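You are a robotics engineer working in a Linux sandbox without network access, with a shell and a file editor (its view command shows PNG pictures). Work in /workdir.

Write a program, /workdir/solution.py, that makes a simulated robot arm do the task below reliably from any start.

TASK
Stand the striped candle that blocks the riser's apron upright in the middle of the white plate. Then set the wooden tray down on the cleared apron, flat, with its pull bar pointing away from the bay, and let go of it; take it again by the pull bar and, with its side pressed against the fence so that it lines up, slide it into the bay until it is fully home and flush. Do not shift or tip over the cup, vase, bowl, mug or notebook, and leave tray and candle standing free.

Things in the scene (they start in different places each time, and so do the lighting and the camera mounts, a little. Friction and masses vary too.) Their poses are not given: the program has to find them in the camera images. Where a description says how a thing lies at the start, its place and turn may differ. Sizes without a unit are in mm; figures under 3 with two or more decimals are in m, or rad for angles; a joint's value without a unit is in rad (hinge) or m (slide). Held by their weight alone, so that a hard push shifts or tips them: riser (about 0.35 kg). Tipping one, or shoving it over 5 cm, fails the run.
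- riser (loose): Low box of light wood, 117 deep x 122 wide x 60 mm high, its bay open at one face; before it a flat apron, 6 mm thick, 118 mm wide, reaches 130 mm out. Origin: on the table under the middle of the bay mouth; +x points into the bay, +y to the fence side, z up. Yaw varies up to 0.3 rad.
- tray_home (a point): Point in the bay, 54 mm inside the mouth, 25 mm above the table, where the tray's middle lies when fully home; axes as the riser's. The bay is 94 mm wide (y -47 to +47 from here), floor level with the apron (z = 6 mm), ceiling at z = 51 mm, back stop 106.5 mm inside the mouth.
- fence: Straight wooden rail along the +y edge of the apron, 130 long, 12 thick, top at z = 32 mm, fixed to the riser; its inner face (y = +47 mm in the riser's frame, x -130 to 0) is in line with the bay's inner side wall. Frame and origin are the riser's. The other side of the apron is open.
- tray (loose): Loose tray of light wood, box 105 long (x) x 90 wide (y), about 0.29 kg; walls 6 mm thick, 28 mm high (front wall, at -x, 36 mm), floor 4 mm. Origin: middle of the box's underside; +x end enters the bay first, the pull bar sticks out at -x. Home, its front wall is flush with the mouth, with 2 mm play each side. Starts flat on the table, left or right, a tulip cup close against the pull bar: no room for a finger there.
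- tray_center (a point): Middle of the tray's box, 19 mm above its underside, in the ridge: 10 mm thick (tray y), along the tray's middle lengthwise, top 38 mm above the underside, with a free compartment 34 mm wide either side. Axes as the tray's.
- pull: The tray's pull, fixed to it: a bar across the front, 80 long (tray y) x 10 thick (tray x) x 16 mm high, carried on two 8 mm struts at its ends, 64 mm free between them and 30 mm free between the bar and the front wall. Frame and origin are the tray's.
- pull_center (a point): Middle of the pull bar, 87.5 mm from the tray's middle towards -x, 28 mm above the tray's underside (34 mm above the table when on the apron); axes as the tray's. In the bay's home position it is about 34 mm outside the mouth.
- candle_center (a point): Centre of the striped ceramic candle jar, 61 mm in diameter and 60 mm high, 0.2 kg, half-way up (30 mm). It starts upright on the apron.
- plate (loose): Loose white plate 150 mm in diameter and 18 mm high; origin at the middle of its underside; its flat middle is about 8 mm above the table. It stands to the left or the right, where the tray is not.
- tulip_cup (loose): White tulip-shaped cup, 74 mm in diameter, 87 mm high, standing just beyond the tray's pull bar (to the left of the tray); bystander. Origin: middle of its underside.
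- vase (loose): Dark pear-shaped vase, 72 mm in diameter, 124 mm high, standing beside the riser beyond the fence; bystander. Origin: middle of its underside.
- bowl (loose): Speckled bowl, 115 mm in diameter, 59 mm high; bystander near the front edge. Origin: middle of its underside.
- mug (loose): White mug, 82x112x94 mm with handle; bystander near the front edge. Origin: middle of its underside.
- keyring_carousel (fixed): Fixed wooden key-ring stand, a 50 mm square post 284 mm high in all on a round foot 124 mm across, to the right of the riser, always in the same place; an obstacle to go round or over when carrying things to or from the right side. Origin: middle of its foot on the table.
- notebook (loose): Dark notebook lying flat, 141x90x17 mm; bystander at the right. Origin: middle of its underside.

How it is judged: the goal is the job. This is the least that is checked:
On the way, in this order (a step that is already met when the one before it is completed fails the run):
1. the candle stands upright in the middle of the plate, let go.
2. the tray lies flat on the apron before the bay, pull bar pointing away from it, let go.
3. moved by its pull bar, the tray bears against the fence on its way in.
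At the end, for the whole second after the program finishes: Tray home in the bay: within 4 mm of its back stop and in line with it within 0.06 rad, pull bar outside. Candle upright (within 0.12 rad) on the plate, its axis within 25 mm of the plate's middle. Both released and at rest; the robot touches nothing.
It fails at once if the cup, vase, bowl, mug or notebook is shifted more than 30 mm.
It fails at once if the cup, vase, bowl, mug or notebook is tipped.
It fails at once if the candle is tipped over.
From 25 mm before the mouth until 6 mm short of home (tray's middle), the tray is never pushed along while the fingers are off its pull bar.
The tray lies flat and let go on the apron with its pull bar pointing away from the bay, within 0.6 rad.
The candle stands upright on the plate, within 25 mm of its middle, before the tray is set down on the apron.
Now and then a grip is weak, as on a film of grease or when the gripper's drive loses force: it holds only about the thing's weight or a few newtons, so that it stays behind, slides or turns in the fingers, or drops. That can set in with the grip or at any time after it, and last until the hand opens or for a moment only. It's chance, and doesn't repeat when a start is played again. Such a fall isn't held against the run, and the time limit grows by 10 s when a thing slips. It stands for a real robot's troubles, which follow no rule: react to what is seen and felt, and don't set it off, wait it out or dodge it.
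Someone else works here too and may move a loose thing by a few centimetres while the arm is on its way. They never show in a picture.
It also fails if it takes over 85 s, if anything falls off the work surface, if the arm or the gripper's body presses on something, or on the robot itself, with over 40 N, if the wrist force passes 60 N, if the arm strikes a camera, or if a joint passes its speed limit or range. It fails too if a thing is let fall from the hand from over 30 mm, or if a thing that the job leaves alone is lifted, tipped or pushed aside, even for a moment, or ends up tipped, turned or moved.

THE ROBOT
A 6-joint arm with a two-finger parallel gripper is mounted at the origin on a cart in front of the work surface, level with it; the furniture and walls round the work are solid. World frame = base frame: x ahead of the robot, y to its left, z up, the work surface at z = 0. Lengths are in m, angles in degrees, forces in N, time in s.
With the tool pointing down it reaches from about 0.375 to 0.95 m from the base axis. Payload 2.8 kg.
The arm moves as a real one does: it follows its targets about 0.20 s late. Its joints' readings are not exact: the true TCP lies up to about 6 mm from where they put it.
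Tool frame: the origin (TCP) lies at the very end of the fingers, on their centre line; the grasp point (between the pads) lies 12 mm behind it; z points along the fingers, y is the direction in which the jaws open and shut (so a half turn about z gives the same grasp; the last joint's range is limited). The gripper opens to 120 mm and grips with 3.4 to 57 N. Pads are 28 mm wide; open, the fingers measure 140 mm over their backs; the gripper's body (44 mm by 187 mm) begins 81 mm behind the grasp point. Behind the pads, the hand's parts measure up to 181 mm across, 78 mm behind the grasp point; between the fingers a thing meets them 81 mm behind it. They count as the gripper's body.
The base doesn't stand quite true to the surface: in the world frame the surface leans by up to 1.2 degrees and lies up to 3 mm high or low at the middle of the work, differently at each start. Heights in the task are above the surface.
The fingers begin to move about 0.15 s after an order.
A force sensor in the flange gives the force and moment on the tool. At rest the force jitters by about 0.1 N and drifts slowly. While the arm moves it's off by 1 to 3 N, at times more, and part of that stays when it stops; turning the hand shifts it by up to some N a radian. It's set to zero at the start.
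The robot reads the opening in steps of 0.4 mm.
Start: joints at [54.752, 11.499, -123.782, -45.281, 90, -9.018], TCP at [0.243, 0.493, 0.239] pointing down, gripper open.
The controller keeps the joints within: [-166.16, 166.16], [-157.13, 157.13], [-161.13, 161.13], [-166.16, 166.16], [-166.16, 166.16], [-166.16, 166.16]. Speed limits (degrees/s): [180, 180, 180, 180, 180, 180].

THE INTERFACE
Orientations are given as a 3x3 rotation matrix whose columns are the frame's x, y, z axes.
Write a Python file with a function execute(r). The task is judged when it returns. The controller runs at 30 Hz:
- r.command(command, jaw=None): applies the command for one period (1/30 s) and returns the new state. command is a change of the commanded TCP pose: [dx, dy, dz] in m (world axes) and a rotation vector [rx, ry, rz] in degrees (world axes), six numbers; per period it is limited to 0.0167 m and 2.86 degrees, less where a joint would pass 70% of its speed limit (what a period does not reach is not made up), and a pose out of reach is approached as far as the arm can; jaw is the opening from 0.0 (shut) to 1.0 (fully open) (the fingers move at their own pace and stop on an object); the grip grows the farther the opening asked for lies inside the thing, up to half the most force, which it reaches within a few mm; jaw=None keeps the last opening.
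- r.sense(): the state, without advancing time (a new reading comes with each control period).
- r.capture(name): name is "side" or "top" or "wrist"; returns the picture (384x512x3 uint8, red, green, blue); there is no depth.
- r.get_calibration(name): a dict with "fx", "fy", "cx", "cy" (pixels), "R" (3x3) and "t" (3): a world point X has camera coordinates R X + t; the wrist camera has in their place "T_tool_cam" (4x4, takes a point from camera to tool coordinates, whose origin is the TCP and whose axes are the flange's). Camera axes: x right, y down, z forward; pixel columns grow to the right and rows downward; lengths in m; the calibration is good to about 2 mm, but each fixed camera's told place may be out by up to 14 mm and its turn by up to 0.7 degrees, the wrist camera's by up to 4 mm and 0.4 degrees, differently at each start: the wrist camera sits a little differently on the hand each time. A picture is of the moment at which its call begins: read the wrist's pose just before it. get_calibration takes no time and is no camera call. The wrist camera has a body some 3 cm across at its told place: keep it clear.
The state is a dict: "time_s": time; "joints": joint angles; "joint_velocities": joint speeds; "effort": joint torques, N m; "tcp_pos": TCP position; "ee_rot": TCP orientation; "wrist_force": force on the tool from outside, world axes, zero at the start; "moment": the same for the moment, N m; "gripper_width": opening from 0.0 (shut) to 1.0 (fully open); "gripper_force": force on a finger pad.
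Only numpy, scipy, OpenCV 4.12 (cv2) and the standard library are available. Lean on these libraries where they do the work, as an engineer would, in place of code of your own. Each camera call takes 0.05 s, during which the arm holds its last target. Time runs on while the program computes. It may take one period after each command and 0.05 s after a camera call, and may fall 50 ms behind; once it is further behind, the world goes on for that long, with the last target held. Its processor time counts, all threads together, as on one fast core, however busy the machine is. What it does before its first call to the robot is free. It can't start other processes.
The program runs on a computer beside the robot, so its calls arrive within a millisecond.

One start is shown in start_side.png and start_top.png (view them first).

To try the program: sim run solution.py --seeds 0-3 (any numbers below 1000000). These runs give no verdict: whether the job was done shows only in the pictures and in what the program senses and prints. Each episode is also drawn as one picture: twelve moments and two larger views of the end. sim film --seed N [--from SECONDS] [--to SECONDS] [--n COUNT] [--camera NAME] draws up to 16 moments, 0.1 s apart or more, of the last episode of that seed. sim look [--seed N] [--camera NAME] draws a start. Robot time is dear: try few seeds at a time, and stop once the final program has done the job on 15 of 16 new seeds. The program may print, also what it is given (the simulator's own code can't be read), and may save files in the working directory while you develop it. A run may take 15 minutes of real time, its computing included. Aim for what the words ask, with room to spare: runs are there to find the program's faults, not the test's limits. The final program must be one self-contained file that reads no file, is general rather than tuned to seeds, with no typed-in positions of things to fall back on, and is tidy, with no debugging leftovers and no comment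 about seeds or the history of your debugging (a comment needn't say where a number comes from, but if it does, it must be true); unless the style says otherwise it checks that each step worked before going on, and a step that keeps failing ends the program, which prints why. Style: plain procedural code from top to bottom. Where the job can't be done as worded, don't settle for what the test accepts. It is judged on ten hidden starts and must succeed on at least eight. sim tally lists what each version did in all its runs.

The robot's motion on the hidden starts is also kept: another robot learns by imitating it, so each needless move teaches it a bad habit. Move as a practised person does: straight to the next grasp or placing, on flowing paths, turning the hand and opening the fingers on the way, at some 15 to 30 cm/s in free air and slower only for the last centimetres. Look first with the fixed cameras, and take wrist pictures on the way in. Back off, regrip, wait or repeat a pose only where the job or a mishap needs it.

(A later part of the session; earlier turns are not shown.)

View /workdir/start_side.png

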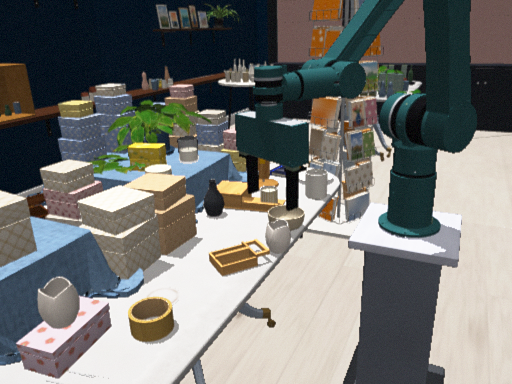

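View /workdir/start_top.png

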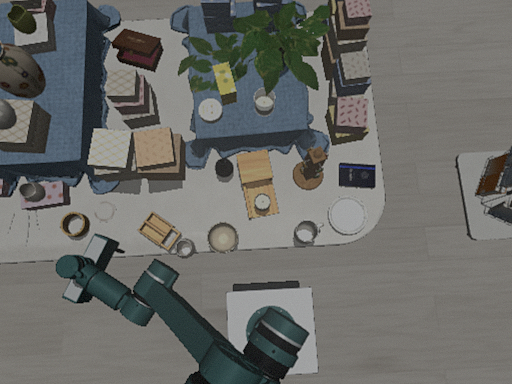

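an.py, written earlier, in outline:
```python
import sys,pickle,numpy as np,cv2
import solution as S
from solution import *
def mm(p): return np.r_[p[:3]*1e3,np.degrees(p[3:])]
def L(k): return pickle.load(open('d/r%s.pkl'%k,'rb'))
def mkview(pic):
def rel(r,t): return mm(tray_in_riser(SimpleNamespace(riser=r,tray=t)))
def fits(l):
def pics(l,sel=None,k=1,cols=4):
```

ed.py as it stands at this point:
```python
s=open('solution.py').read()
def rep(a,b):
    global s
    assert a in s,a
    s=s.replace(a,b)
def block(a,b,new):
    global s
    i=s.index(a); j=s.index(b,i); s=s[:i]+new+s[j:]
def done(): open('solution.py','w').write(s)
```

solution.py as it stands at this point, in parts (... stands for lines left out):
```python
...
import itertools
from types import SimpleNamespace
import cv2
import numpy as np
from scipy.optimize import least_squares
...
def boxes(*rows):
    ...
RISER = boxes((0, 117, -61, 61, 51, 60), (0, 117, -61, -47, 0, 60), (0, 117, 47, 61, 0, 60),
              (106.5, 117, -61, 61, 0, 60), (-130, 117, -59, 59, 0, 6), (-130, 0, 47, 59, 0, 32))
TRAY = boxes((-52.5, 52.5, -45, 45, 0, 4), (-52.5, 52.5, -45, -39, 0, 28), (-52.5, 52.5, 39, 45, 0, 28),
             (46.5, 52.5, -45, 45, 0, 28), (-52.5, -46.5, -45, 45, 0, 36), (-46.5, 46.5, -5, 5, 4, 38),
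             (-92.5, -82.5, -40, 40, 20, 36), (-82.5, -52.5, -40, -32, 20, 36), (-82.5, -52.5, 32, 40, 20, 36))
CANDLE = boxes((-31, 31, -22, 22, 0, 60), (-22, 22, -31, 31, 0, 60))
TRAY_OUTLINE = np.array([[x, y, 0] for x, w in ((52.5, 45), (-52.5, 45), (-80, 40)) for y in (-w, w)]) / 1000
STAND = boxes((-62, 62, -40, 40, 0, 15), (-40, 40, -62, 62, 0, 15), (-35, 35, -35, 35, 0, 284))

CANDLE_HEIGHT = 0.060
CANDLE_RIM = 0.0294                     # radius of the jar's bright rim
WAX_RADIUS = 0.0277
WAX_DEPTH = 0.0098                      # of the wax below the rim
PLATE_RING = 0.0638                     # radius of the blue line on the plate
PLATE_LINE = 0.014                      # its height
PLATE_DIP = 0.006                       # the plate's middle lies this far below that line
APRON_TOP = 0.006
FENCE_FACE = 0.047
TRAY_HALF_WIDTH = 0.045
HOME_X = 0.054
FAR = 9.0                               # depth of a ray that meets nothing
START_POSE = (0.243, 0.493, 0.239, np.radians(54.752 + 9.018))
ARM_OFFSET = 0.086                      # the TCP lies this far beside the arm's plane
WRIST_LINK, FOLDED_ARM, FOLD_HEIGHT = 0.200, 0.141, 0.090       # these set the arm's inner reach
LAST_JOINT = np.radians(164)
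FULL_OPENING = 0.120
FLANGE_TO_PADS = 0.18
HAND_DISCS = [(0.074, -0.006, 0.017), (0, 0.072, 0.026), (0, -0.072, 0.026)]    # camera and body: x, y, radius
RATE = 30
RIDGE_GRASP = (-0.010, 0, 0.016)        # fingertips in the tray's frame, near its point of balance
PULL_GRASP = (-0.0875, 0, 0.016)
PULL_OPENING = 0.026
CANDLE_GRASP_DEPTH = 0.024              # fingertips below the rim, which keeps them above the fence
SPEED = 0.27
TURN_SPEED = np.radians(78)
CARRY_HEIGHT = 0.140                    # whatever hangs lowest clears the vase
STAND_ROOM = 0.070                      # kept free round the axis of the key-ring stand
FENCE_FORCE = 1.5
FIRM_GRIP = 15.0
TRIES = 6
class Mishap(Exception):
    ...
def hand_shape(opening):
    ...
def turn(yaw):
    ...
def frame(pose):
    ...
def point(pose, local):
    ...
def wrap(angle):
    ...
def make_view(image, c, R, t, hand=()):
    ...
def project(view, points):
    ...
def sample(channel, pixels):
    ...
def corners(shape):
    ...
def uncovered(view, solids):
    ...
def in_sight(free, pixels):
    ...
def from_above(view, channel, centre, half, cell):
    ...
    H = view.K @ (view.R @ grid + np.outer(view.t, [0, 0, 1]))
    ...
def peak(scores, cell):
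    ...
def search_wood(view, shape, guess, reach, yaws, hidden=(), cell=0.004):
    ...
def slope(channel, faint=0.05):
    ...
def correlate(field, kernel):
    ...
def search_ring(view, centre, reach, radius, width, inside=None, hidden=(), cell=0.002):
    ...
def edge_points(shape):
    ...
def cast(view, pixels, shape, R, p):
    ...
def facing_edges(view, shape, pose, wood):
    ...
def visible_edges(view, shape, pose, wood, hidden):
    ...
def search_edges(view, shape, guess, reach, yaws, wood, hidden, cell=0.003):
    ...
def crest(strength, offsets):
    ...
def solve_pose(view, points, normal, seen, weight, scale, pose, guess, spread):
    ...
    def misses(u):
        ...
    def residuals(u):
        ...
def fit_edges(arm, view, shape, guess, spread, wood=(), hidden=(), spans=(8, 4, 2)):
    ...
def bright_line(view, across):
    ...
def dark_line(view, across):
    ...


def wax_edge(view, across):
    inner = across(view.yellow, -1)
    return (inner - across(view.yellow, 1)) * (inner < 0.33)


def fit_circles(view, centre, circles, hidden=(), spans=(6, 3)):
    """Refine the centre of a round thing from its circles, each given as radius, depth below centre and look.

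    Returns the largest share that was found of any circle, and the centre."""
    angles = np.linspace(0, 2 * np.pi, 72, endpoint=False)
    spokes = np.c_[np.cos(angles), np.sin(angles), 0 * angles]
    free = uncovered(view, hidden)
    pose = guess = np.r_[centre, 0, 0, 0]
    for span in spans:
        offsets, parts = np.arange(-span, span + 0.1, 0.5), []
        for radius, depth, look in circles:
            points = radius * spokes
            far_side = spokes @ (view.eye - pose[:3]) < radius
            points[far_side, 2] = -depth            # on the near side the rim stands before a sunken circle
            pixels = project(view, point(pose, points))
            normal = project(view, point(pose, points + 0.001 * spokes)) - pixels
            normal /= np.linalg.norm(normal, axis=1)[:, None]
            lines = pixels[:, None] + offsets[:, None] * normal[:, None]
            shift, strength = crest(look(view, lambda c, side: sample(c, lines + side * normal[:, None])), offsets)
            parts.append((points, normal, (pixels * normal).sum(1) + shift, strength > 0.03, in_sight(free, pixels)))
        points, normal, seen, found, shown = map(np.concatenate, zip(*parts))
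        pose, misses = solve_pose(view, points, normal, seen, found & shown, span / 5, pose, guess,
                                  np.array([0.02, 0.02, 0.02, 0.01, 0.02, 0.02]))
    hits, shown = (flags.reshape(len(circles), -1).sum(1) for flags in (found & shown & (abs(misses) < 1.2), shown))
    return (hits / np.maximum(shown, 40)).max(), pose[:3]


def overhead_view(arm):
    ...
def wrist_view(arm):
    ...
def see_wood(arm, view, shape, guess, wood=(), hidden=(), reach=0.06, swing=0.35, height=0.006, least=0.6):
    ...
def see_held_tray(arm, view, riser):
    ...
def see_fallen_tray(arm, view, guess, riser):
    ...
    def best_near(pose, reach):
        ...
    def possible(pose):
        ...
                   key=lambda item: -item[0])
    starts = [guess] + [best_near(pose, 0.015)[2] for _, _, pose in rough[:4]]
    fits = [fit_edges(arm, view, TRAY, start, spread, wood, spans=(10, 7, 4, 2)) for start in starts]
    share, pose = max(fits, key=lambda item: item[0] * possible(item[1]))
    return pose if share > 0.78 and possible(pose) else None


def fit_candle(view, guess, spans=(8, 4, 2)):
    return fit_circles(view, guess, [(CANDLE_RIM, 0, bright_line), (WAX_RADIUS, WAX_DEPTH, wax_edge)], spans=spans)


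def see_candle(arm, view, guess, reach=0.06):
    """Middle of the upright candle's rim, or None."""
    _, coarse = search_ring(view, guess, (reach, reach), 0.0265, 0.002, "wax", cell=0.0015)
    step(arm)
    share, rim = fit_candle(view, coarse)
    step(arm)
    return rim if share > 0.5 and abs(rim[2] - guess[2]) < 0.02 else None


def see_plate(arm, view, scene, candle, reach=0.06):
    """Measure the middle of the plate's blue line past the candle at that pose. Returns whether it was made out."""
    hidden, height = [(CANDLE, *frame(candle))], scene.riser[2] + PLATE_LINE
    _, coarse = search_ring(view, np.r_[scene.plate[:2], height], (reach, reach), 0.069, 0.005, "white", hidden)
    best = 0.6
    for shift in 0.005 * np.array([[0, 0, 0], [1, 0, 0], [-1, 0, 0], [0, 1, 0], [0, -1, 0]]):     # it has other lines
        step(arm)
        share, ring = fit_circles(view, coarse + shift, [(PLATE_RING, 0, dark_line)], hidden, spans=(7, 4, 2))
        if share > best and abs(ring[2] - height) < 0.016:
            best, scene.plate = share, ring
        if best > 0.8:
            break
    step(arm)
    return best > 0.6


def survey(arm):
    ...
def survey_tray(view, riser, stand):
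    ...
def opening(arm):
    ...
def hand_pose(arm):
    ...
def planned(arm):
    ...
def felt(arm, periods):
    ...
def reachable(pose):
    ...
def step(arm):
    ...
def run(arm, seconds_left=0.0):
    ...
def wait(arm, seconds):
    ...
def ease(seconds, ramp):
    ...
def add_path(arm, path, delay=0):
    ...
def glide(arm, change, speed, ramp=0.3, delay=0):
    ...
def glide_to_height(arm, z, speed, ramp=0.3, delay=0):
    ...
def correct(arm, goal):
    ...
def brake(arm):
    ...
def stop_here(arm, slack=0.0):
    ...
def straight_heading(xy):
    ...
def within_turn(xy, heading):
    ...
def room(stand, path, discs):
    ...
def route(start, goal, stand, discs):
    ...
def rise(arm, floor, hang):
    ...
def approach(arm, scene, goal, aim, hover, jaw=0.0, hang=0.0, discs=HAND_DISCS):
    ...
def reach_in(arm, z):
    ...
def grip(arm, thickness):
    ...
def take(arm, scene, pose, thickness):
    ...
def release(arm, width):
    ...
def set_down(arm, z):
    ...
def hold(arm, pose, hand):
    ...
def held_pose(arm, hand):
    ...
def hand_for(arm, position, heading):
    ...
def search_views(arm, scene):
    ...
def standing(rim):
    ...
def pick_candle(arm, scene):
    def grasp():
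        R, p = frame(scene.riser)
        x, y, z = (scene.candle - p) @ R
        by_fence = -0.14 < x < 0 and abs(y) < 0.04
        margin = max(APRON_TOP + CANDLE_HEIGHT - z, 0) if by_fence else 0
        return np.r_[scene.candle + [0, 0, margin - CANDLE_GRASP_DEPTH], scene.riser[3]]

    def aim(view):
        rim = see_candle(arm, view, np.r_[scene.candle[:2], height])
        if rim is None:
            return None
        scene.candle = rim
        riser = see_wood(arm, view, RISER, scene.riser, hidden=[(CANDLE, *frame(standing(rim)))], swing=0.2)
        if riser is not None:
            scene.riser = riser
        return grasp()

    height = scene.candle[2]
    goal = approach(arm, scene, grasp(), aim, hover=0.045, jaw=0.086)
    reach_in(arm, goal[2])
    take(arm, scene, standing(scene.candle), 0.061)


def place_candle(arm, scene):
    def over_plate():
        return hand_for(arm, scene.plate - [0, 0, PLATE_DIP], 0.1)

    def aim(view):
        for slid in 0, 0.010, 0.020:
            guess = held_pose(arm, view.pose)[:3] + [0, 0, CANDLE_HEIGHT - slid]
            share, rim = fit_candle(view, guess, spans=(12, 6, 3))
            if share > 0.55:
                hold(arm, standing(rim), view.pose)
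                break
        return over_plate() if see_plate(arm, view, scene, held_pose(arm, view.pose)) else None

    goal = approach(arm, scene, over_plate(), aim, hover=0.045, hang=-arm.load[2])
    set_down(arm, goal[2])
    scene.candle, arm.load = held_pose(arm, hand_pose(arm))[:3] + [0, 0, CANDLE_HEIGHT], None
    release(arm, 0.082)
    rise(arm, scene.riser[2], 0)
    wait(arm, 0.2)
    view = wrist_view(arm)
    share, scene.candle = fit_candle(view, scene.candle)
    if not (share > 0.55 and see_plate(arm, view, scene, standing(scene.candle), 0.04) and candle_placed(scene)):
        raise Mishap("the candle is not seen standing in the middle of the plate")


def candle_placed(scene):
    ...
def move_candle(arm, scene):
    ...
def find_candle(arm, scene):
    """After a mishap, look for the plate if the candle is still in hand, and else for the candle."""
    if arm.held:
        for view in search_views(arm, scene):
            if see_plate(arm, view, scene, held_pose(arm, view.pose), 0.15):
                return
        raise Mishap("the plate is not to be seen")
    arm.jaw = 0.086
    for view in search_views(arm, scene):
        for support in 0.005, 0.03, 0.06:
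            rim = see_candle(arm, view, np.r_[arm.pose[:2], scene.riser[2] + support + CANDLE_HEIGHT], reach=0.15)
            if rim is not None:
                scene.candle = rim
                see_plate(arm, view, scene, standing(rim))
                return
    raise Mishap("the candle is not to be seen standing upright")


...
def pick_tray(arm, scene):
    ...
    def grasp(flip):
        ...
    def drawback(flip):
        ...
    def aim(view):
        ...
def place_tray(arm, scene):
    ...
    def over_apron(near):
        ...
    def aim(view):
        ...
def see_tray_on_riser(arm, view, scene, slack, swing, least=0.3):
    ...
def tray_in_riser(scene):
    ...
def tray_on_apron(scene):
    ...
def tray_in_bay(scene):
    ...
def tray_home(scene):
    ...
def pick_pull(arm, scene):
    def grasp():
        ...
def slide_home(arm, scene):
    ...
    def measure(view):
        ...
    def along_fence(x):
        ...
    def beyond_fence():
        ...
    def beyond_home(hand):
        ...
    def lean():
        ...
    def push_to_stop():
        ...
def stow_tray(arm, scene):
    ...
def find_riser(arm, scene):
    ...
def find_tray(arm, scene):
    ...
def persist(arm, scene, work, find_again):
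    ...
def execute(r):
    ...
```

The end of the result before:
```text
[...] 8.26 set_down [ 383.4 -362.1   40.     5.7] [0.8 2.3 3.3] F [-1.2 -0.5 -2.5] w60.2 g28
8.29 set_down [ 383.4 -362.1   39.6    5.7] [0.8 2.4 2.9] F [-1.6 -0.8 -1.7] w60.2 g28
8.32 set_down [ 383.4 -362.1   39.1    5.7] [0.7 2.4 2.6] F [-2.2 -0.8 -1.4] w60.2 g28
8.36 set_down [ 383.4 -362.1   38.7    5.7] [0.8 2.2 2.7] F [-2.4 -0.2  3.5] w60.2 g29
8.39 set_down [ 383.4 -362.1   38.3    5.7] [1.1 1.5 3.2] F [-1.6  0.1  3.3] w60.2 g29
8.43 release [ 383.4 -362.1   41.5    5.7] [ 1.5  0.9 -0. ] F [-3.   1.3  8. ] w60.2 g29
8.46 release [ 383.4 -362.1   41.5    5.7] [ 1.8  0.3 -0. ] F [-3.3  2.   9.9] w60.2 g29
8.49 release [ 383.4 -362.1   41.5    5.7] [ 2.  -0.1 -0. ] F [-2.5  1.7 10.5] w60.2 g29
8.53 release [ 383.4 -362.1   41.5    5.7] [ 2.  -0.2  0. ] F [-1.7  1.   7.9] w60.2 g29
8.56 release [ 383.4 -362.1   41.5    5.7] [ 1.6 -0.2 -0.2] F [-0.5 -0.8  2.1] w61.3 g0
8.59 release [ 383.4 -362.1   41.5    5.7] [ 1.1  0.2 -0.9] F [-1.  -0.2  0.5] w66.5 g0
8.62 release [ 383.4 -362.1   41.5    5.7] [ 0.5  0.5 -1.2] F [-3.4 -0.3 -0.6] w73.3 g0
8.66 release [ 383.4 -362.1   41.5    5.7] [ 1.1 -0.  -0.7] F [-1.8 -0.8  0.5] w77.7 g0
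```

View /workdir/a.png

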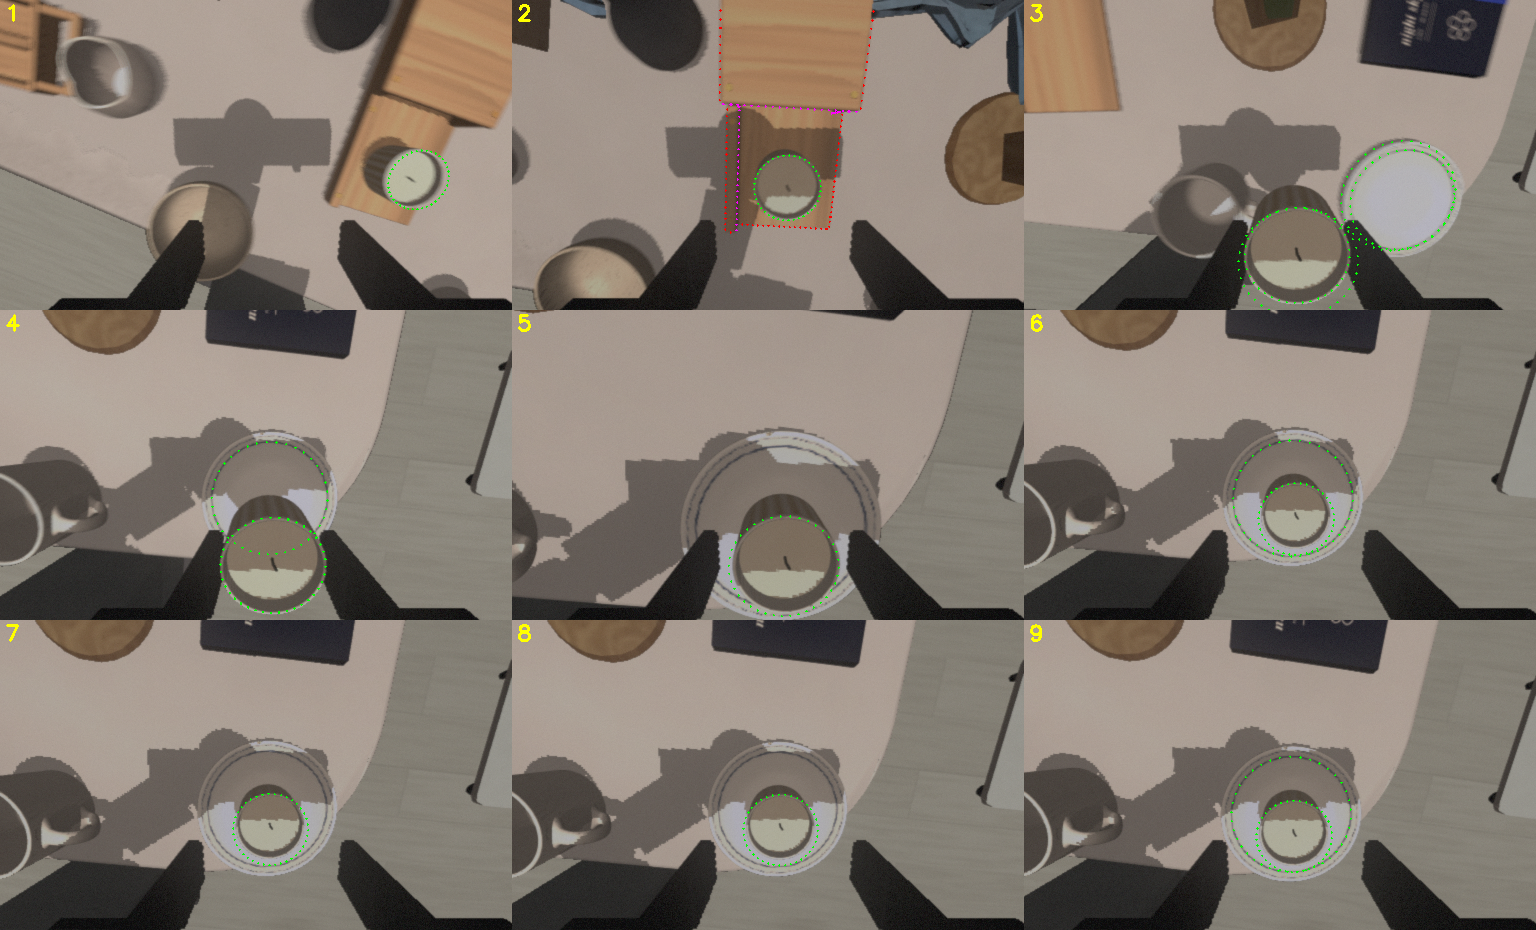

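```bash
cd /workdir && export OPENBLAS_NUM_THREADS=1; printf 'def execute(r):\n    for _ in range(90):\n        r.command([0]*6)\n' > still.py; sim run still.py --seeds 305 | head -3; sim tally still.py | tail -2
cat > t13.py <<'E'
from an import *
D=[];seen={}
for k in range(15,49):
  l=L(k)
  if 'survey' not in l: continue
  key=tuple(np.round(l['survey']['riser'][:2]*100)); 
  if seen.get(key,0)>=1: continue
  R=[f[3][1] for f in l['fits'] if f[1]=='R' and f[3][0]>.9 and l['pics'][f[0]][4]=='pick_candle']; P=[f[3][1] for f in l['fits'] if f[1]=='P' and f[3][0]>.8]
  C={}
  for f in l['fits']:
    if f[1]=='C' and f[0]<8: C.setdefault(f[0],f)
  if not R or not P or len(C)<5 or 2 not in C: continue
  seen[key]=1
  gi=[x[2] for x in l['ticks'] if x[2]['time_s']>=[t for t,n in l['ev'] if n=='grip'][0]+.4][0]
  ztop=point(R[-1],[-.07,0,.066])[2]; xy=C[2][3][1][:2]
  for i,f in C.items():
    pic=l['pics'][i]; s=pic[1]
    if pic[4]=='pick_candle' and i<3: D.append((k,i,'apron',pic,np.r_[xy,ztop]))
    elif pic[4]=='place_candle' and s['gripper_force']>10: D.append((k,i,'held',pic,np.r_[f[2][:2],s['tcp_pos'][2]+ztop-gi['tcp_pos'][2]]))
    elif i>3: D.append((k,i,'plate',pic,np.r_[P[-1][:2],P[-1][2]+.054]))
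pickle.dump(D,open('d/cand.pkl','wb')); print(len(seen),len(D))
E
python3 t13.py
cat > t14.py <<'E'
from an import *
D=pickle.load(open('d/cand.pkl','rb'))
def fc(view, centre, circles, zs, spans):
    angles = np.linspace(0, 2 * np.pi, 72, endpoint=False)
    spokes = np.c_[np.cos(angles), np.sin(angles), 0 * angles]
    free = uncovered(view, ())
    pose = guess = np.r_[centre, 0, 0, 0]
    for span in spans:
        offsets, parts = np.arange(-span, span + 0.1, 0.5), []
        for radius, depth, look in circles:
            points = radius * spokes
            far_side = spokes @ (view.eye - pose[:3]) < radius
            points[far_side, 2] = -depth
            pixels = project(view, point(pose, points))
            normal = project(view, point(pose, points + 0.001 * spokes)) - pixels
            normal /= np.linalg.norm(normal, axis=1)[:, None]
            lines = pixels[:, None] + offsets[:, None] * normal[:, None]
            shift, strength = crest(look(view, lambda c, side: sample(c, lines + side * normal[:, None])), offsets)
            parts.append((points, normal, (pixels * normal).sum(1) + shift, strength > 0.03, in_sight(free, pixels)))
        points, normal, seen, found, shown = map(np.concatenate, zip(*parts))
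        pose, misses = solve_pose(view, points, normal, seen, found & shown, span / 5, pose, guess, np.array([0.02, 0.02, zs, 0.01, 0.02, 0.02]))
    hits, shown = (flags.reshape(len(circles), -1).sum(1) for flags in (found & shown & (abs(misses) < 1.2), shown))
    return (hits / np.maximum(shown, 40)), pose[:3]
def anyedge(view,across): return abs(across(view.light,-1)-across(view.light,1))+abs(across(view.yellow,-1)-across(view.yellow,1))
def waxl(view,across): return across(view.light,-1)-across(view.light,1)
rim=(CANDLE_RIM,0,bright_line); wax=(WAX_RADIUS,WAX_DEPTH,wax_edge); out=(.0305,0,anyedge); wl=(WAX_RADIUS,WAX_DEPTH,waxl)
V={'old':([rim,wax],.02),'fix':([rim,wax],.0005),'rim+wl':([rim,wl],.0005),'4':([rim,wax,wl,out],.0005),'r,wl,o':([rim,wl,out],.0005),'r,wl free':([rim,wl],.02)}
if __name__=='__main__':
  np.set_printoptions(precision=2)
  views=[mkview(d[3]) for d in D]
  for name,(c,zs) in V.items():
    print('==',name)
    for kind in 'apron1','apron2','held','plate':
      r=[]
      for d,v in zip(D,views):
        if d[2]+(str(d[1]) if d[2]=='apron' else '')!=kind: continue
        g=d[4]+[.002,-.002,0]; sh,p=fc(v,g,c,zs,(8,4,2)); r.append([sh.max(),sh.mean(),np.linalg.norm((p-d[4])[:2])*1e3,abs(p-d[4])[2]*1e3,*sh])
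      r=np.array(r); print(' ',kind,len(r),'max',np.sort(r[:,0])[:3],'mean',np.sort(r[:,1])[:3],'xy',np.sort(r[:,2])[-3:],'z',np.sort(r[:,3])[-3:],'each min',r[:,4:].min(0),'med',np.median(r[:,4:],0))
E
python3 t14.py
```

```text
seed 305: ran (4.3 s)
  peaks (forces smoothed over 0.04 s; joint_speed as a share of its limit): {'wrist_N': 1.06, 'joint_speed': 0.01}
seed 305 drawn, picture: /workdir/pics/film_79_305.png
version 24, dev.py: 1 runs, on seeds 315; peak wrist force 9 N, highest fall 0 mm, largest shift of a thing to be left alone 0 mm
version 25, still.py as it stands: 1 runs, on seeds 305; peak wrist force 1 N, highest fall 39 mm, largest shift of a thing to be left alone 253 mm
18 90
== old
  apron1 18 max [0.28 0.29 0.43] mean [0.18 0.26 0.26] xy [12.54 14.07 19.04] z [21.54 27.1  28.54] each min [0.01 0.28] med [0.4  0.84]
  apron2 18 max [0.67 0.69 0.82] mean [0.38 0.56 0.58] xy [0.03 0.04 1.26] z [4.74 4.87 4.98] each min [0.07 0.35] med [0.64 1.  ]
  held 35 max [0.47 0.65 0.71] mean [0.32 0.43 0.46] xy [2.12 4.11 7.28] z [ 4.8   7.84 11.9 ] each min [0.   0.47] med [0.2  0.98]
  plate 19 max [0.19 0.62 0.72] mean [0.15 0.41 0.42] xy [3.82 3.92 6.09] z [ 2.58  6.01 12.28] each min [0.1  0.19] med [0.21 0.99]
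== fix
  apron1 18 max [0.29 0.35 0.36] mean [0.23 0.23 0.24] xy [ 8.58  8.62 10.14] z [0.23 0.24 0.25] each min [0.08 0.29] med [0.32 0.84]
  apron2 18 max [0.68 0.69 0.79] mean [0.38 0.55 0.55] xy [1.27 1.34 1.5 ] z [0.34 0.38 0.42] each min [0.07 0.31] med [0.63 1.  ]
  held 35 max [0.53 0.71 0.76] mean [0.39 0.42 0.42] xy [3.75 3.89 5.96] z [0.31 0.37 0.38] each min [0.03 0.53] med [0.23 0.98]
  plate 19 max [0.17 0.72 0.81] mean [0.11 0.42 0.47] xy [3.71 4.68 6.36] z [0.43 0.43 0.46] each min [0.06 0.17] med [0.23 0.99]
== rim+wl
  apron1 18 max [0.51 0.54 0.56] mean [0.32 0.32 0.33] xy [2.79 3.09 3.12] z [0.2  0.22 0.23] each min [0.08 0.36] med [0.18 0.72]
  apron2 18 max [0.53 0.54 0.57] mean [0.34 0.38 0.4 ] xy [1.64 1.66 1.81] z [0.12 0.13 0.17] each min [0.04 0.42] med [0.62 0.62]
  held 35 max [0.33 0.39 0.44] mean [0.18 0.24 0.26] xy [3.01 4.79 7.88] z [0.41 0.42 0.46] each min [0.   0.33] med [0.03 0.6 ]
  plate 19 max [0.31 0.58 0.6 ] mean [0.18 0.31 0.33] xy [4.28 5.27 6.45] z [0.38 0.39 0.43] each min [0.   0.31] med [0.02 0.74]
== 4
  apron1 18 max [0.56 0.64 0.67] mean [0.36 0.38 0.4 ] xy [2.29 2.3  3.14] z [0.16 0.16 0.3 ] each min [0.1  0.03 0.29 0.47] med [0.26 0.81 0.56 0.67]
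  apron2 18 max [0.69 0.72 0.83] mean [0.55 0.61 0.62] xy [1.19 1.42 1.46] z [0.37 0.43 0.46] each min [0.08 0.26 0.47 0.65] med [0.6  0.99 0.62 0.81]
  held 35 max [0.75 0.76 0.79] mean [0.47 0.49 0.51] xy [3.35 4.13 5.53] z [0.31 0.58 0.58] each min [0.07 0.49 0.4  0.38] med [0.28 0.89 0.75 0.5 ]
  plate 19 max [0.31 0.67 0.78] mean [0.15 0.46 0.62] xy [2.52 3.59 3.97] z [0.86 0.88 0.95] each min [0.08 0.12 0.1  0.31] med [0.3  0.9  0.76 0.83]
== r,wl,o
  apron1 18 max [0.56 0.6  0.6 ] mean [0.41 0.45 0.46] xy [2.47 2.68 2.96] z [0.16 0.17 0.24] each min [0.08 0.27 0.46] med [0.23 0.56 0.74]
  apron2 18 max [0.65 0.69 0.7 ] mean [0.49 0.51 0.6 ] xy [1.43 1.53 1.65] z [0.29 0.35 0.37] each min [0.08 0.44 0.65] med [0.6  0.62 0.8 ]
  held 35 max [0.44 0.5  0.51] mean [0.23 0.23 0.25] xy [2.99 3.31 5.51] z [0.37 0.54 0.57] each min [0.   0.44 0.12] med [0.28 0.72 0.5 ]
  plate 19 max [0.32 0.68 0.68] mean [0.16 0.4  0.52] xy [2.67 3.36 4.03] z [0.68 0.73 0.84] each min [0.   0.15 0.32] med [0.31 0.77 0.82]
== r,wl free
  apron1 18 max [0.61 0.74 0.82] mean [0.42 0.5  0.51] xy [10.17 10.77 11.32] z [15.36 17.6  21.25] each min [0.09 0.32] med [0.28 0.89]
  apron2 18 max [0.58 0.65 0.71] mean [0.41 0.5  0.52] xy [4.59 4.72 5.41] z [11.23 11.94 14.91] each min [0.   0.58] med [0.4  0.78]
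  held 35 max [0.42 0.5  0.63] mean [0.28 0.3  0.35] xy [4.75 5.27 7.33] z [8.61 8.79 8.85] each min [0.   0.42] med [0.05 0.91]
  plate 19 max [0.22 0.62 0.67] mean [0.15 0.32 0.35] xy [5.33 5.43 5.59] z [6.54 6.65 9.13] each min [0.   0.22] med [0.04 0.74]
```

```bash
cd /workdir && export OPENBLAS_NUM_THREADS=1; cat > t15.py <<'E'
from t14 import *
np.set_printoptions(precision=2)
D=[d for d in D if not(d[0]==46 and d[2]=='plate')]; print([(d[0],d[1]) for d in D if d[2]=='plate'])
views=[mkview(d[3]) for d in D]; c=[rim,wax,wl,out]
for zs in .0005,.002,.02:
  print('== zs',zs)
  for kind in 'apron1','apron2','held','plate':
    o=[]
    for dz in 0,.008,-.008,-.02,.02,'off':
      r=[]
      for d,v in zip(D,views):
        if d[2]+(str(d[1]) if d[2]=='apron' else '')!=kind: continue
        if dz=='off': g=d[4]+[.018,.012,0]
        else: ray=d[4]-v.eye; g=d[4]+ray/ray[2]*dz*(kind!='held')+[.002,-.002,dz*(kind=='held')]
        sh,p=fc(v,g,c,zs,(8,4,2)); r.append([sh.mean(),np.linalg.norm((p-d[4])[:2])*1e3,abs(p-d[4])[2]*1e3])
      r=np.array(r); o.append('%s: %.2f/%.2f/%.2f xy%.0f z%.0f'%(dz,np.sort(r[:,0])[1],np.median(r[:,0]),r[:,0].max(),np.sort(r[:,1])[-2],np.sort(r[:,2])[-2]))
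    print(' ',kind,' | '.join(o))
E
python3 t15.py
```

```text
[(20, 5), (21, 5), (22, 5), (23, 5), (24, 5), (25, 5), (28, 5), (29, 5), (30, 4), (30, 5), (31, 5), (32, 5), (35, 5), (36, 5), (37, 5), (38, 5), (39, 5), (40, 5), (44, 5)]
== zs 0.0005
  apron1 0: 0.38/0.59/0.84 xy2 z0 | 0.008: 0.36/0.58/0.80 xy6 z8 | -0.008: 0.41/0.53/0.74 xy7 z8 | -0.02: 0.29/0.41/0.52 xy16 z20 | 0.02: 0.30/0.42/0.55 xy13 z20 | off: 0.09/0.14/0.21 xy30 z0
  apron2 0: 0.61/0.74/0.86 xy1 z0 | 0.008: 0.58/0.68/0.78 xy2 z8 | -0.008: 0.51/0.63/0.75 xy3 z8 | -0.02: 0.32/0.40/0.45 xy8 z20 | 0.02: 0.34/0.42/0.49 xy8 z20 | off: 0.09/0.15/0.20 xy27 z0
  held 0: 0.49/0.59/0.68 xy4 z1 | 0.008: 0.28/0.44/0.66 xy7 z8 | -0.008: 0.17/0.31/0.68 xy5 z8 | -0.02: 0.14/0.25/0.32 xy5 z20 | 0.02: 0.08/0.20/0.31 xy7 z20 | off: 0.09/0.12/0.19 xy23 z0
  plate 0: 0.46/0.71/0.82 xy4 z1 | 0.008: 0.37/0.46/0.57 xy6 z8 | -0.008: 0.45/0.55/0.62 xy4 z8 | -0.02: 0.25/0.31/0.39 xy9 z20 | 0.02: 0.15/0.36/0.42 xy12 z20 | off: 0.10/0.14/0.20 xy19 z0
== zs 0.002
  apron1 0: 0.38/0.59/0.82 xy2 z1 | 0.008: 0.36/0.56/0.82 xy5 z7 | -0.008: 0.41/0.55/0.83 xy6 z7 | -0.02: 0.37/0.47/0.62 xy12 z16 | 0.02: 0.30/0.45/0.71 xy10 z17 | off: 0.09/0.14/0.20 xy30 z1
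  apron2 0: 0.61/0.75/0.86 xy1 z2 | 0.008: 0.61/0.74/0.86 xy1 z4 | -0.008: 0.59/0.73/0.86 xy2 z4 | -0.02: 0.38/0.57/0.76 xy5 z13 | 0.02: 0.44/0.67/0.80 xy4 z14 | off: 0.09/0.15/0.18 xy27 z1
  held 0: 0.49/0.59/0.71 xy4 z3 | 0.008: 0.44/0.59/0.68 xy5 z5 | -0.008: 0.20/0.48/0.70 xy4 z14 | -0.02: 0.13/0.22/0.45 xy4 z23 | 0.02: 0.06/0.21/0.34 xy6 z22 | off: 0.09/0.13/0.17 xy23 z3
  plate 0: 0.45/0.71/0.81 xy3 z3 | 0.008: 0.40/0.71/0.82 xy4 z5 | -0.008: 0.49/0.69/0.78 xy3 z6 | -0.02: 0.47/0.60/0.71 xy4 z13 | 0.02: 0.21/0.36/0.43 xy11 z20 | off: 0.09/0.14/0.22 xy19 z2
== zs 0.02
  apron1 0: 0.40/0.57/0.83 xy4 z5 | 0.008: 0.40/0.56/0.83 xy4 z5 | -0.008: 0.40/0.56/0.83 xy4 z5 | -0.02: 0.41/0.57/0.83 xy4 z6 | 0.02: 0.40/0.56/0.83 xy3 z4 | off: 0.11/0.15/0.22 xy35 z27
  apron2 0: 0.61/0.74/0.86 xy1 z4 | 0.008: 0.61/0.75/0.86 xy1 z4 | -0.008: 0.62/0.74/0.86 xy1 z4 | -0.02: 0.62/0.74/0.86 xy1 z5 | 0.02: 0.61/0.75/0.86 xy1 z4 | off: 0.08/0.16/0.23 xy29 z19
  held 0: 0.49/0.60/0.71 xy4 z5 | 0.008: 0.47/0.60/0.71 xy4 z5 | -0.008: 0.21/0.44/0.71 xy8 z23 | -0.02: 0.19/0.24/0.43 xy7 z27 | 0.02: 0.09/0.24/0.68 xy8 z26 | off: 0.10/0.14/0.19 xy24 z12
  plate 0: 0.45/0.71/0.80 xy3 z3 | 0.008: 0.45/0.71/0.80 xy3 z3 | -0.008: 0.45/0.70/0.79 xy3 z3 | -0.02: 0.47/0.69/0.77 xy3 z3 | 0.02: 0.30/0.41/0.51 xy11 z21 | off: 0.10/0.15/0.29 xy19 z17
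```

```bash
cd /workdir && export OPENBLAS_NUM_THREADS=1; cat > e6.py <<'E'
from ed import *
rep('''def fit_circles(''','''def bright_inside(view, across):
    return across(view.light, -1) - across(view.light, 1)


def any_edge(view, across):
    return sum(abs(across(channel, -1) - across(channel, 1)) for channel in (view.light, view.yellow))


def fit_circles(''')
rep("Returns the largest share that was found of any circle, and the centre.","Returns the share of the circles that was found, and the centre.")
rep("(hits / np.maximum(shown, 40)).max(), pose[:3]","(hits / np.maximum(shown, 40)).mean(), pose[:3]")
rep("def fit_circles(view, centre, circles, hidden=(), spans=(6, 3)):","def fit_circles(view, centre, circles, hidden=(), spans=(8, 4, 2)):")
block('def fit_candle','def see_plate','''def fit_candle(view, guess):
    """Which of the candle's circles show depends on the light, so all of them are fitted together."""
    return fit_circles(view, guess, [(CANDLE_RADIUS, 0, any_edge), (CANDLE_RIM, 0, bright_line),
                                     (WAX_RADIUS, WAX_DEPTH, wax_edge), (WAX_RADIUS, WAX_DEPTH, bright_inside)])


def see_candle(arm, view, guess, reach=0.06, least=0.35):
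    """Middle of the upright candle's rim, or None."""
    _, coarse = search_ring(view, guess, (reach, reach), 0.0265, 0.002, "wax", cell=0.0015)
    step(arm)
    share, rim = fit_candle(view, coarse)
    step(arm)
    return rim if share > least and abs(rim[2] - guess[2]) < 0.02 else None


''')
rep("CANDLE_HEIGHT = 0.060\n","CANDLE_HEIGHT = 0.060\nCANDLE_RADIUS = 0.0305\n")
rep("standing(scene.candle), 0.061)","standing(scene.candle), 2 * CANDLE_RADIUS)")
block('''        for slid in 0, 0.010, 0.020:''','''        return over_plate() if''','''        gripped = held_pose(arm, view.pose)[:3] + [0, 0, CANDLE_HEIGHT]
        for slid in 0, 0.008, 0.016, 0.024:
            share, rim = fit_candle(view, gripped - [0, 0, slid])
            if share > 0.45 and rim[2] < gripped[2] + 0.006:          # it can only slide down in the fingers
                hold(arm, standing(rim), view.pose)
                break
''')
rep("if not (share > 0.55 and see_plate","if not (share > 0.38 and see_plate")
rep('''            rim = see_candle(arm, view, np.r_[arm.pose[:2], scene.riser[2] + support + CANDLE_HEIGHT], reach=0.15)
''','''            below = np.r_[arm.pose[:2], scene.riser[2] + support + CANDLE_HEIGHT]
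            rim = see_candle(arm, view, below, reach=0.15, least=0.45)
''')
done()
E
python3 e6.py; awk 'length>120{print FILENAME": "FNR}' solution.py; cat > t16.py <<'E'
from an import *
import time
S.step=lambda a:None
np.set_printoptions(precision=1)
seen=set()
for k in range(15,49):
  l=L(k)
  if 'survey' not in l: continue
  key=tuple(np.round(l['survey']['riser'][:2]*100))
  R=[f[3][1] for f in l['fits'] if f[1]=='R' and f[3][0]>.9 and l['pics'][f[0]][4]=='pick_candle']; P=[f[3][1] for f in l['fits'] if f[1]=='P' and f[3][0]>.9]
  if key in seen or not R or not P: continue
  seen.add(key); g=l['survey']['candle']; h=g[2]; out=[]; zt=point(R[-1],[-.07,0,.066])[2]; arm=SimpleNamespace(load=None)
  gi=[x[2] for x in l['ticks'] if x[2]['time_s']>=[t for t,n in l['ev'] if n=='grip'][0]+.4][0]
  hp=lambda s:np.r_[s['tcp_pos'],np.arctan2(s['ee_rot'][1,0],s['ee_rot'][0,0])]
  for i,pic in enumerate(l['pics'][:7]):
    if i==0 or pic[4] not in('pick_candle','place_candle',''): continue
    v=mkview(pic); s=pic[1]
    if i<3:
      r=see_candle(None,v,np.r_[g[:2],h]); 
      if r is None: out.append('None')
      else: g=r; out.append('%.2f z%+.0f'%(fit_candle(v,r)[0],(r[2]-zt)*1e3))
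    elif pic[4]=='place_candle' and s['gripper_force']>10:
      if arm.load is None: hold(arm,standing(g),hp(gi))
      q=held_pose(arm,hp(s))[:3]+[0,0,.06]; t=time.process_time(); sh,r=fit_candle(v,q); t=time.process_time()-t; out.append('H%.2f %s'%(sh,(r-q)*1e3))
    elif pic[4]=='place_candle':
      rel_=[x[2] for x in l['ticks'] if x[2]['time_s']>=max(t for t,n in l['ev'] if n=='release' and t<s['time_s'])][0]
      if arm.load is None: continue
      sh,r=fit_candle(v,held_pose(arm,hp(rel_))[:3]+[0,0,.06]); out.append('P%.2f %s'%(sh,(r-P[-1]-[0,0,.054])*1e3))
    else: out.append('F%s'%[None if r is None else (r-P[-1]-[0,0,.054])*1e3 for r in [see_candle(None,v,np.r_[s['tcp_pos'][:2],R[-1][2]+.06+u],.15,.45) for u in(.005,.03,.06)]])
  print(k,*out,'%.3f'%t)
E
python3 t16.py
```

```text
20 0.64 z+1 0.72 z-1 H0.45 [1.  0.1 1.2] H0.49 [1.  0.1 1.2] P0.63 [ 0.4 -1.4 -0.3] 0.017
21 0.61 z+3 0.78 z+2 H0.50 [-0.4 -1.7 -1.9] H0.51 [ 0.5 -1.6 -0.7] P0.63 [ 0.9  1.4 -0.6] 0.016
22 0.56 z+2 0.71 z+2 H0.60 [-0.2 -0.6 -1. ] H0.56 [-0.1 -0.8 -1.1] P0.69 [-0.7 -0.7 -1. ] 0.019
23 0.79 z+1 0.80 z+1 H0.60 [ 0.6 -0.7 -0.7] H0.62 [ 1.1 -0.7 -0.2] P0.77 [-0.   1.8 -2.2] 0.018
24 0.49 z-3 0.61 z+1 H0.50 [-0.2 -0.1 -0.7] H0.52 [ 0.7 -0.2 -3.5] P0.59 [ 3.1  0.1 -3.2] 0.022
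25 0.83 z+1 0.86 z+1 H0.65 [ 0.3 -0.1 -1.3] H0.63 [-0.  -0.1 -2. ] P0.75 [ 1.  -1.5 -2.3] 0.017
28 0.45 z+3 0.79 z+1 H0.71 [ 0.8  1.8 -6.3] H0.71 [ 1.2  1.9 -5.9] P0.78 [-0.5  1.8 -2.1] 0.025
29 0.73 z+2 0.75 z+1 H0.58 [-1.2 -1.7 -1.9] H0.60 [-0.6 -2.  -1.6] P0.73 [ 0.8  1.4 -1.8] 0.022
Traceback (most recent call last):
  File "/workdir/t16.py", line 26, in <module>
    rel_=[x[2] for x in l['ticks'] if x[2]['time_s']>=max(t for t,n in l['ev'] if n=='release' and t<s['time_s'])][0]
                                                      ~~~^^^^^^^^^^^^^^^^^^^^^^^^^^^^^^^^^^^^^^^^^^^^^^^^^^^^^^^^
ValueError: max() iterable argument is empty
```

```bash
cd /workdir && export OPENBLAS_NUM_THREADS=1; sed -i 's/for k in range(15,49):/for k in [31,32,35,36,37,38,39,40,44,45,48]:/' t16.py; python3 t16.py
```

```text
31 0.39 z-5 0.61 z-4 H0.54 [0.2 0.1 3.3] H0.62 [1.2 0.2 5.9] P0.60 [-0.8  0.1 -1.8] 0.025
32 0.50 z-0 0.79 z+0 H0.59 [-0.   0.6 -0.8] H0.59 [0.5 0.8 0.2] P0.71 [-1.2  0.5 -1.7] 0.017
35 0.66 z+1 0.83 z+1 H0.66 [ 0.1  0.1 -0.6] H0.65 [ 0.1  0.1 -0.4] P0.80 [ 1.1  1.4 -0.3] 0.020
36 0.56 z+2 0.70 z-1 H0.62 [ 0.1 -0.5  0.6] H0.58 [ 0.5 -0.5  1.1] P0.74 [ 0.7 -1.1 -1.6] 0.019
37 0.47 z-3 0.71 z+0 H0.63 [ 3.5 -1.2 -0.2] H0.61 [ 3.5 -1.4 -0.2] P0.69 [ 0.7  0.7 -2.5] 0.022
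38 0.38 z+4 0.74 z+5 H0.68 [-0.6 -0.7 -2.8] H0.65 [-0.4 -0.6 -2.7] P0.73 [ 0.1  1.5 -0.9] 0.019
39 0.42 z+0 0.62 z+1 H0.65 [ 0.  -3.3  0.9] H0.59 [ 0.2 -3.4  0.4] P0.73 [ 0.4 -1.1 -0.9] 0.028
40 0.63 z-0 0.84 z+1 H0.58 [-0.1  0.9 -0.8] H0.56 [-0.1  0.7 -0.8] P0.69 [-0.1 -2.2 -2.7] 0.027
44 0.72 z+4 0.74 z+3 H0.66 [-0.7 -1.2 -1.9] H0.57 [-0.3 -1.4 -1.5] P0.71 [-0.2 -0.2  1.4] 0.022
```

```bash
cd /workdir && export OPENBLAS_NUM_THREADS=1; python3 - <<'E'
from ed import *
rep('''            if share > 0.45 and rim[2] < gripped[2] + 0.006:          # it can only slide down in the fingers
                hold(arm, standing(rim), view.pose)
                break
''','''            if share > 0.42 and rim[2] < gripped[2] + 0.006:          # it can only slide down in the fingers
                hold(arm, standing(rim), view.pose)
                break
            step(arm)
''')
done()
E
sed -i 's/for k in \[.*\]:/for k in [46,48]:/' t16.py; python3 t16.py; sed -n '/^# -* the candle/,/^# -* the tray/p' solution.py
```

```text
46 0.39 z-5 0.64 z-1 H0.64 [0.3 0.4 0.6] H0.58 [0.1 0.4 0. ] P0.72 [ 8.7 17.1  0.4] 0.018
48 0.38 z+4 0.51 z+2 H0.47 [-0.1 -0.8  1.8] H0.52 [ 0.  -1.1  2.1] P0.60 [-0.4 -0.8 -2.6] F[array([-0.8, -1.2, -6.8]), None, None] 0.030
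# ---------------------------------------------------------------- the candle

def standing(rim):
    """The pose of the upright candle with its rim at rim."""
    return np.r_[rim - [0, 0, CANDLE_HEIGHT], 0, 0, 0]


def pick_candle(arm, scene):
    def grasp():
        R, p = frame(scene.riser)
        x, y, z = (scene.candle - p) @ R
        by_fence = -0.14 < x < 0 and abs(y) < 0.04
        margin = max(APRON_TOP + CANDLE_HEIGHT - z, 0) if by_fence else 0
        return np.r_[scene.candle + [0, 0, margin - CANDLE_GRASP_DEPTH], scene.riser[3]]

    def aim(view):
        rim = see_candle(arm, view, np.r_[scene.candle[:2], height])
        if rim is None:
            return None
        scene.candle = rim
        riser = see_wood(arm, view, RISER, scene.riser, hidden=[(CANDLE, *frame(standing(rim)))], swing=0.2)
        if riser is not None:
            scene.riser = riser
        return grasp()

    height = scene.candle[2]
    goal = approach(arm, scene, grasp(), aim, hover=0.045, jaw=0.086)
    reach_in(arm, goal[2])
    take(arm, scene, standing(scene.candle), 2 * CANDLE_RADIUS)


def place_candle(arm, scene):
    def over_plate():
        return hand_for(arm, scene.plate - [0, 0, PLATE_DIP], 0.1)

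    def aim(view):
        gripped = held_pose(arm, view.pose)[:3] + [0, 0, CANDLE_HEIGHT]
        for slid in 0, 0.008, 0.016, 0.024:
            share, rim = fit_candle(view, gripped - [0, 0, slid])
            if share > 0.42 and rim[2] < gripped[2] + 0.006:          # it can only slide down in the fingers
                hold(arm, standing(rim), view.pose)
                break
            step(arm)
        return over_plate() if see_plate(arm, view, scene, held_pose(arm, view.pose)) else None

    goal = approach(arm, scene, over_plate(), aim, hover=0.045, hang=-arm.load[2])
    set_down(arm, goal[2])
    scene.candle, arm.load = held_pose(arm, hand_pose(arm))[:3] + [0, 0, CANDLE_HEIGHT], None
    release(arm, 0.082)
    rise(arm, scene.riser[2], 0)
    wait(arm, 0.2)
    view = wrist_view(arm)
    share, scene.candle = fit_candle(view, scene.candle)
    if not (share > 0.38 and see_plate(arm, view, scene, standing(scene.candle), 0.04) and candle_placed(scene)):
        raise Mishap("the candle is not seen standing in the middle of the plate")


def candle_placed(scene):
    x, y, z = scene.candle - scene.plate
    return np.hypot(x, y) < 0.012 and abs(z + PLATE_DIP - CANDLE_HEIGHT) < 0.012


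def move_candle(arm, scene):
    if not arm.held and not candle_placed(scene):
        pick_candle(arm, scene)
    if arm.held:
        place_candle(arm, scene)


def find_candle(arm, scene):
    """After a mishap, look for the plate if the candle is still in hand, and else for the candle."""
    if arm.held:
        for view in search_views(arm, scene):
            if see_plate(arm, view, scene, held_pose(arm, view.pose), 0.15):
                return
        raise Mishap("the plate is not to be seen")
    arm.jaw = 0.086
    for view in search_views(arm, scene):
        for support in 0.005, 0.03, 0.06:
            below = np.r_[arm.pose[:2], scene.riser[2] + support + CANDLE_HEIGHT]
            rim = see_candle(arm, view, below, reach=0.15, least=0.45)
            if rim is not None:
                scene.candle = rim
                see_plate(arm, view, scene, standing(rim))
                return
    raise Mishap("the candle is not to be seen standing upright")


# ---------------------------------------------------------------- the tray
```

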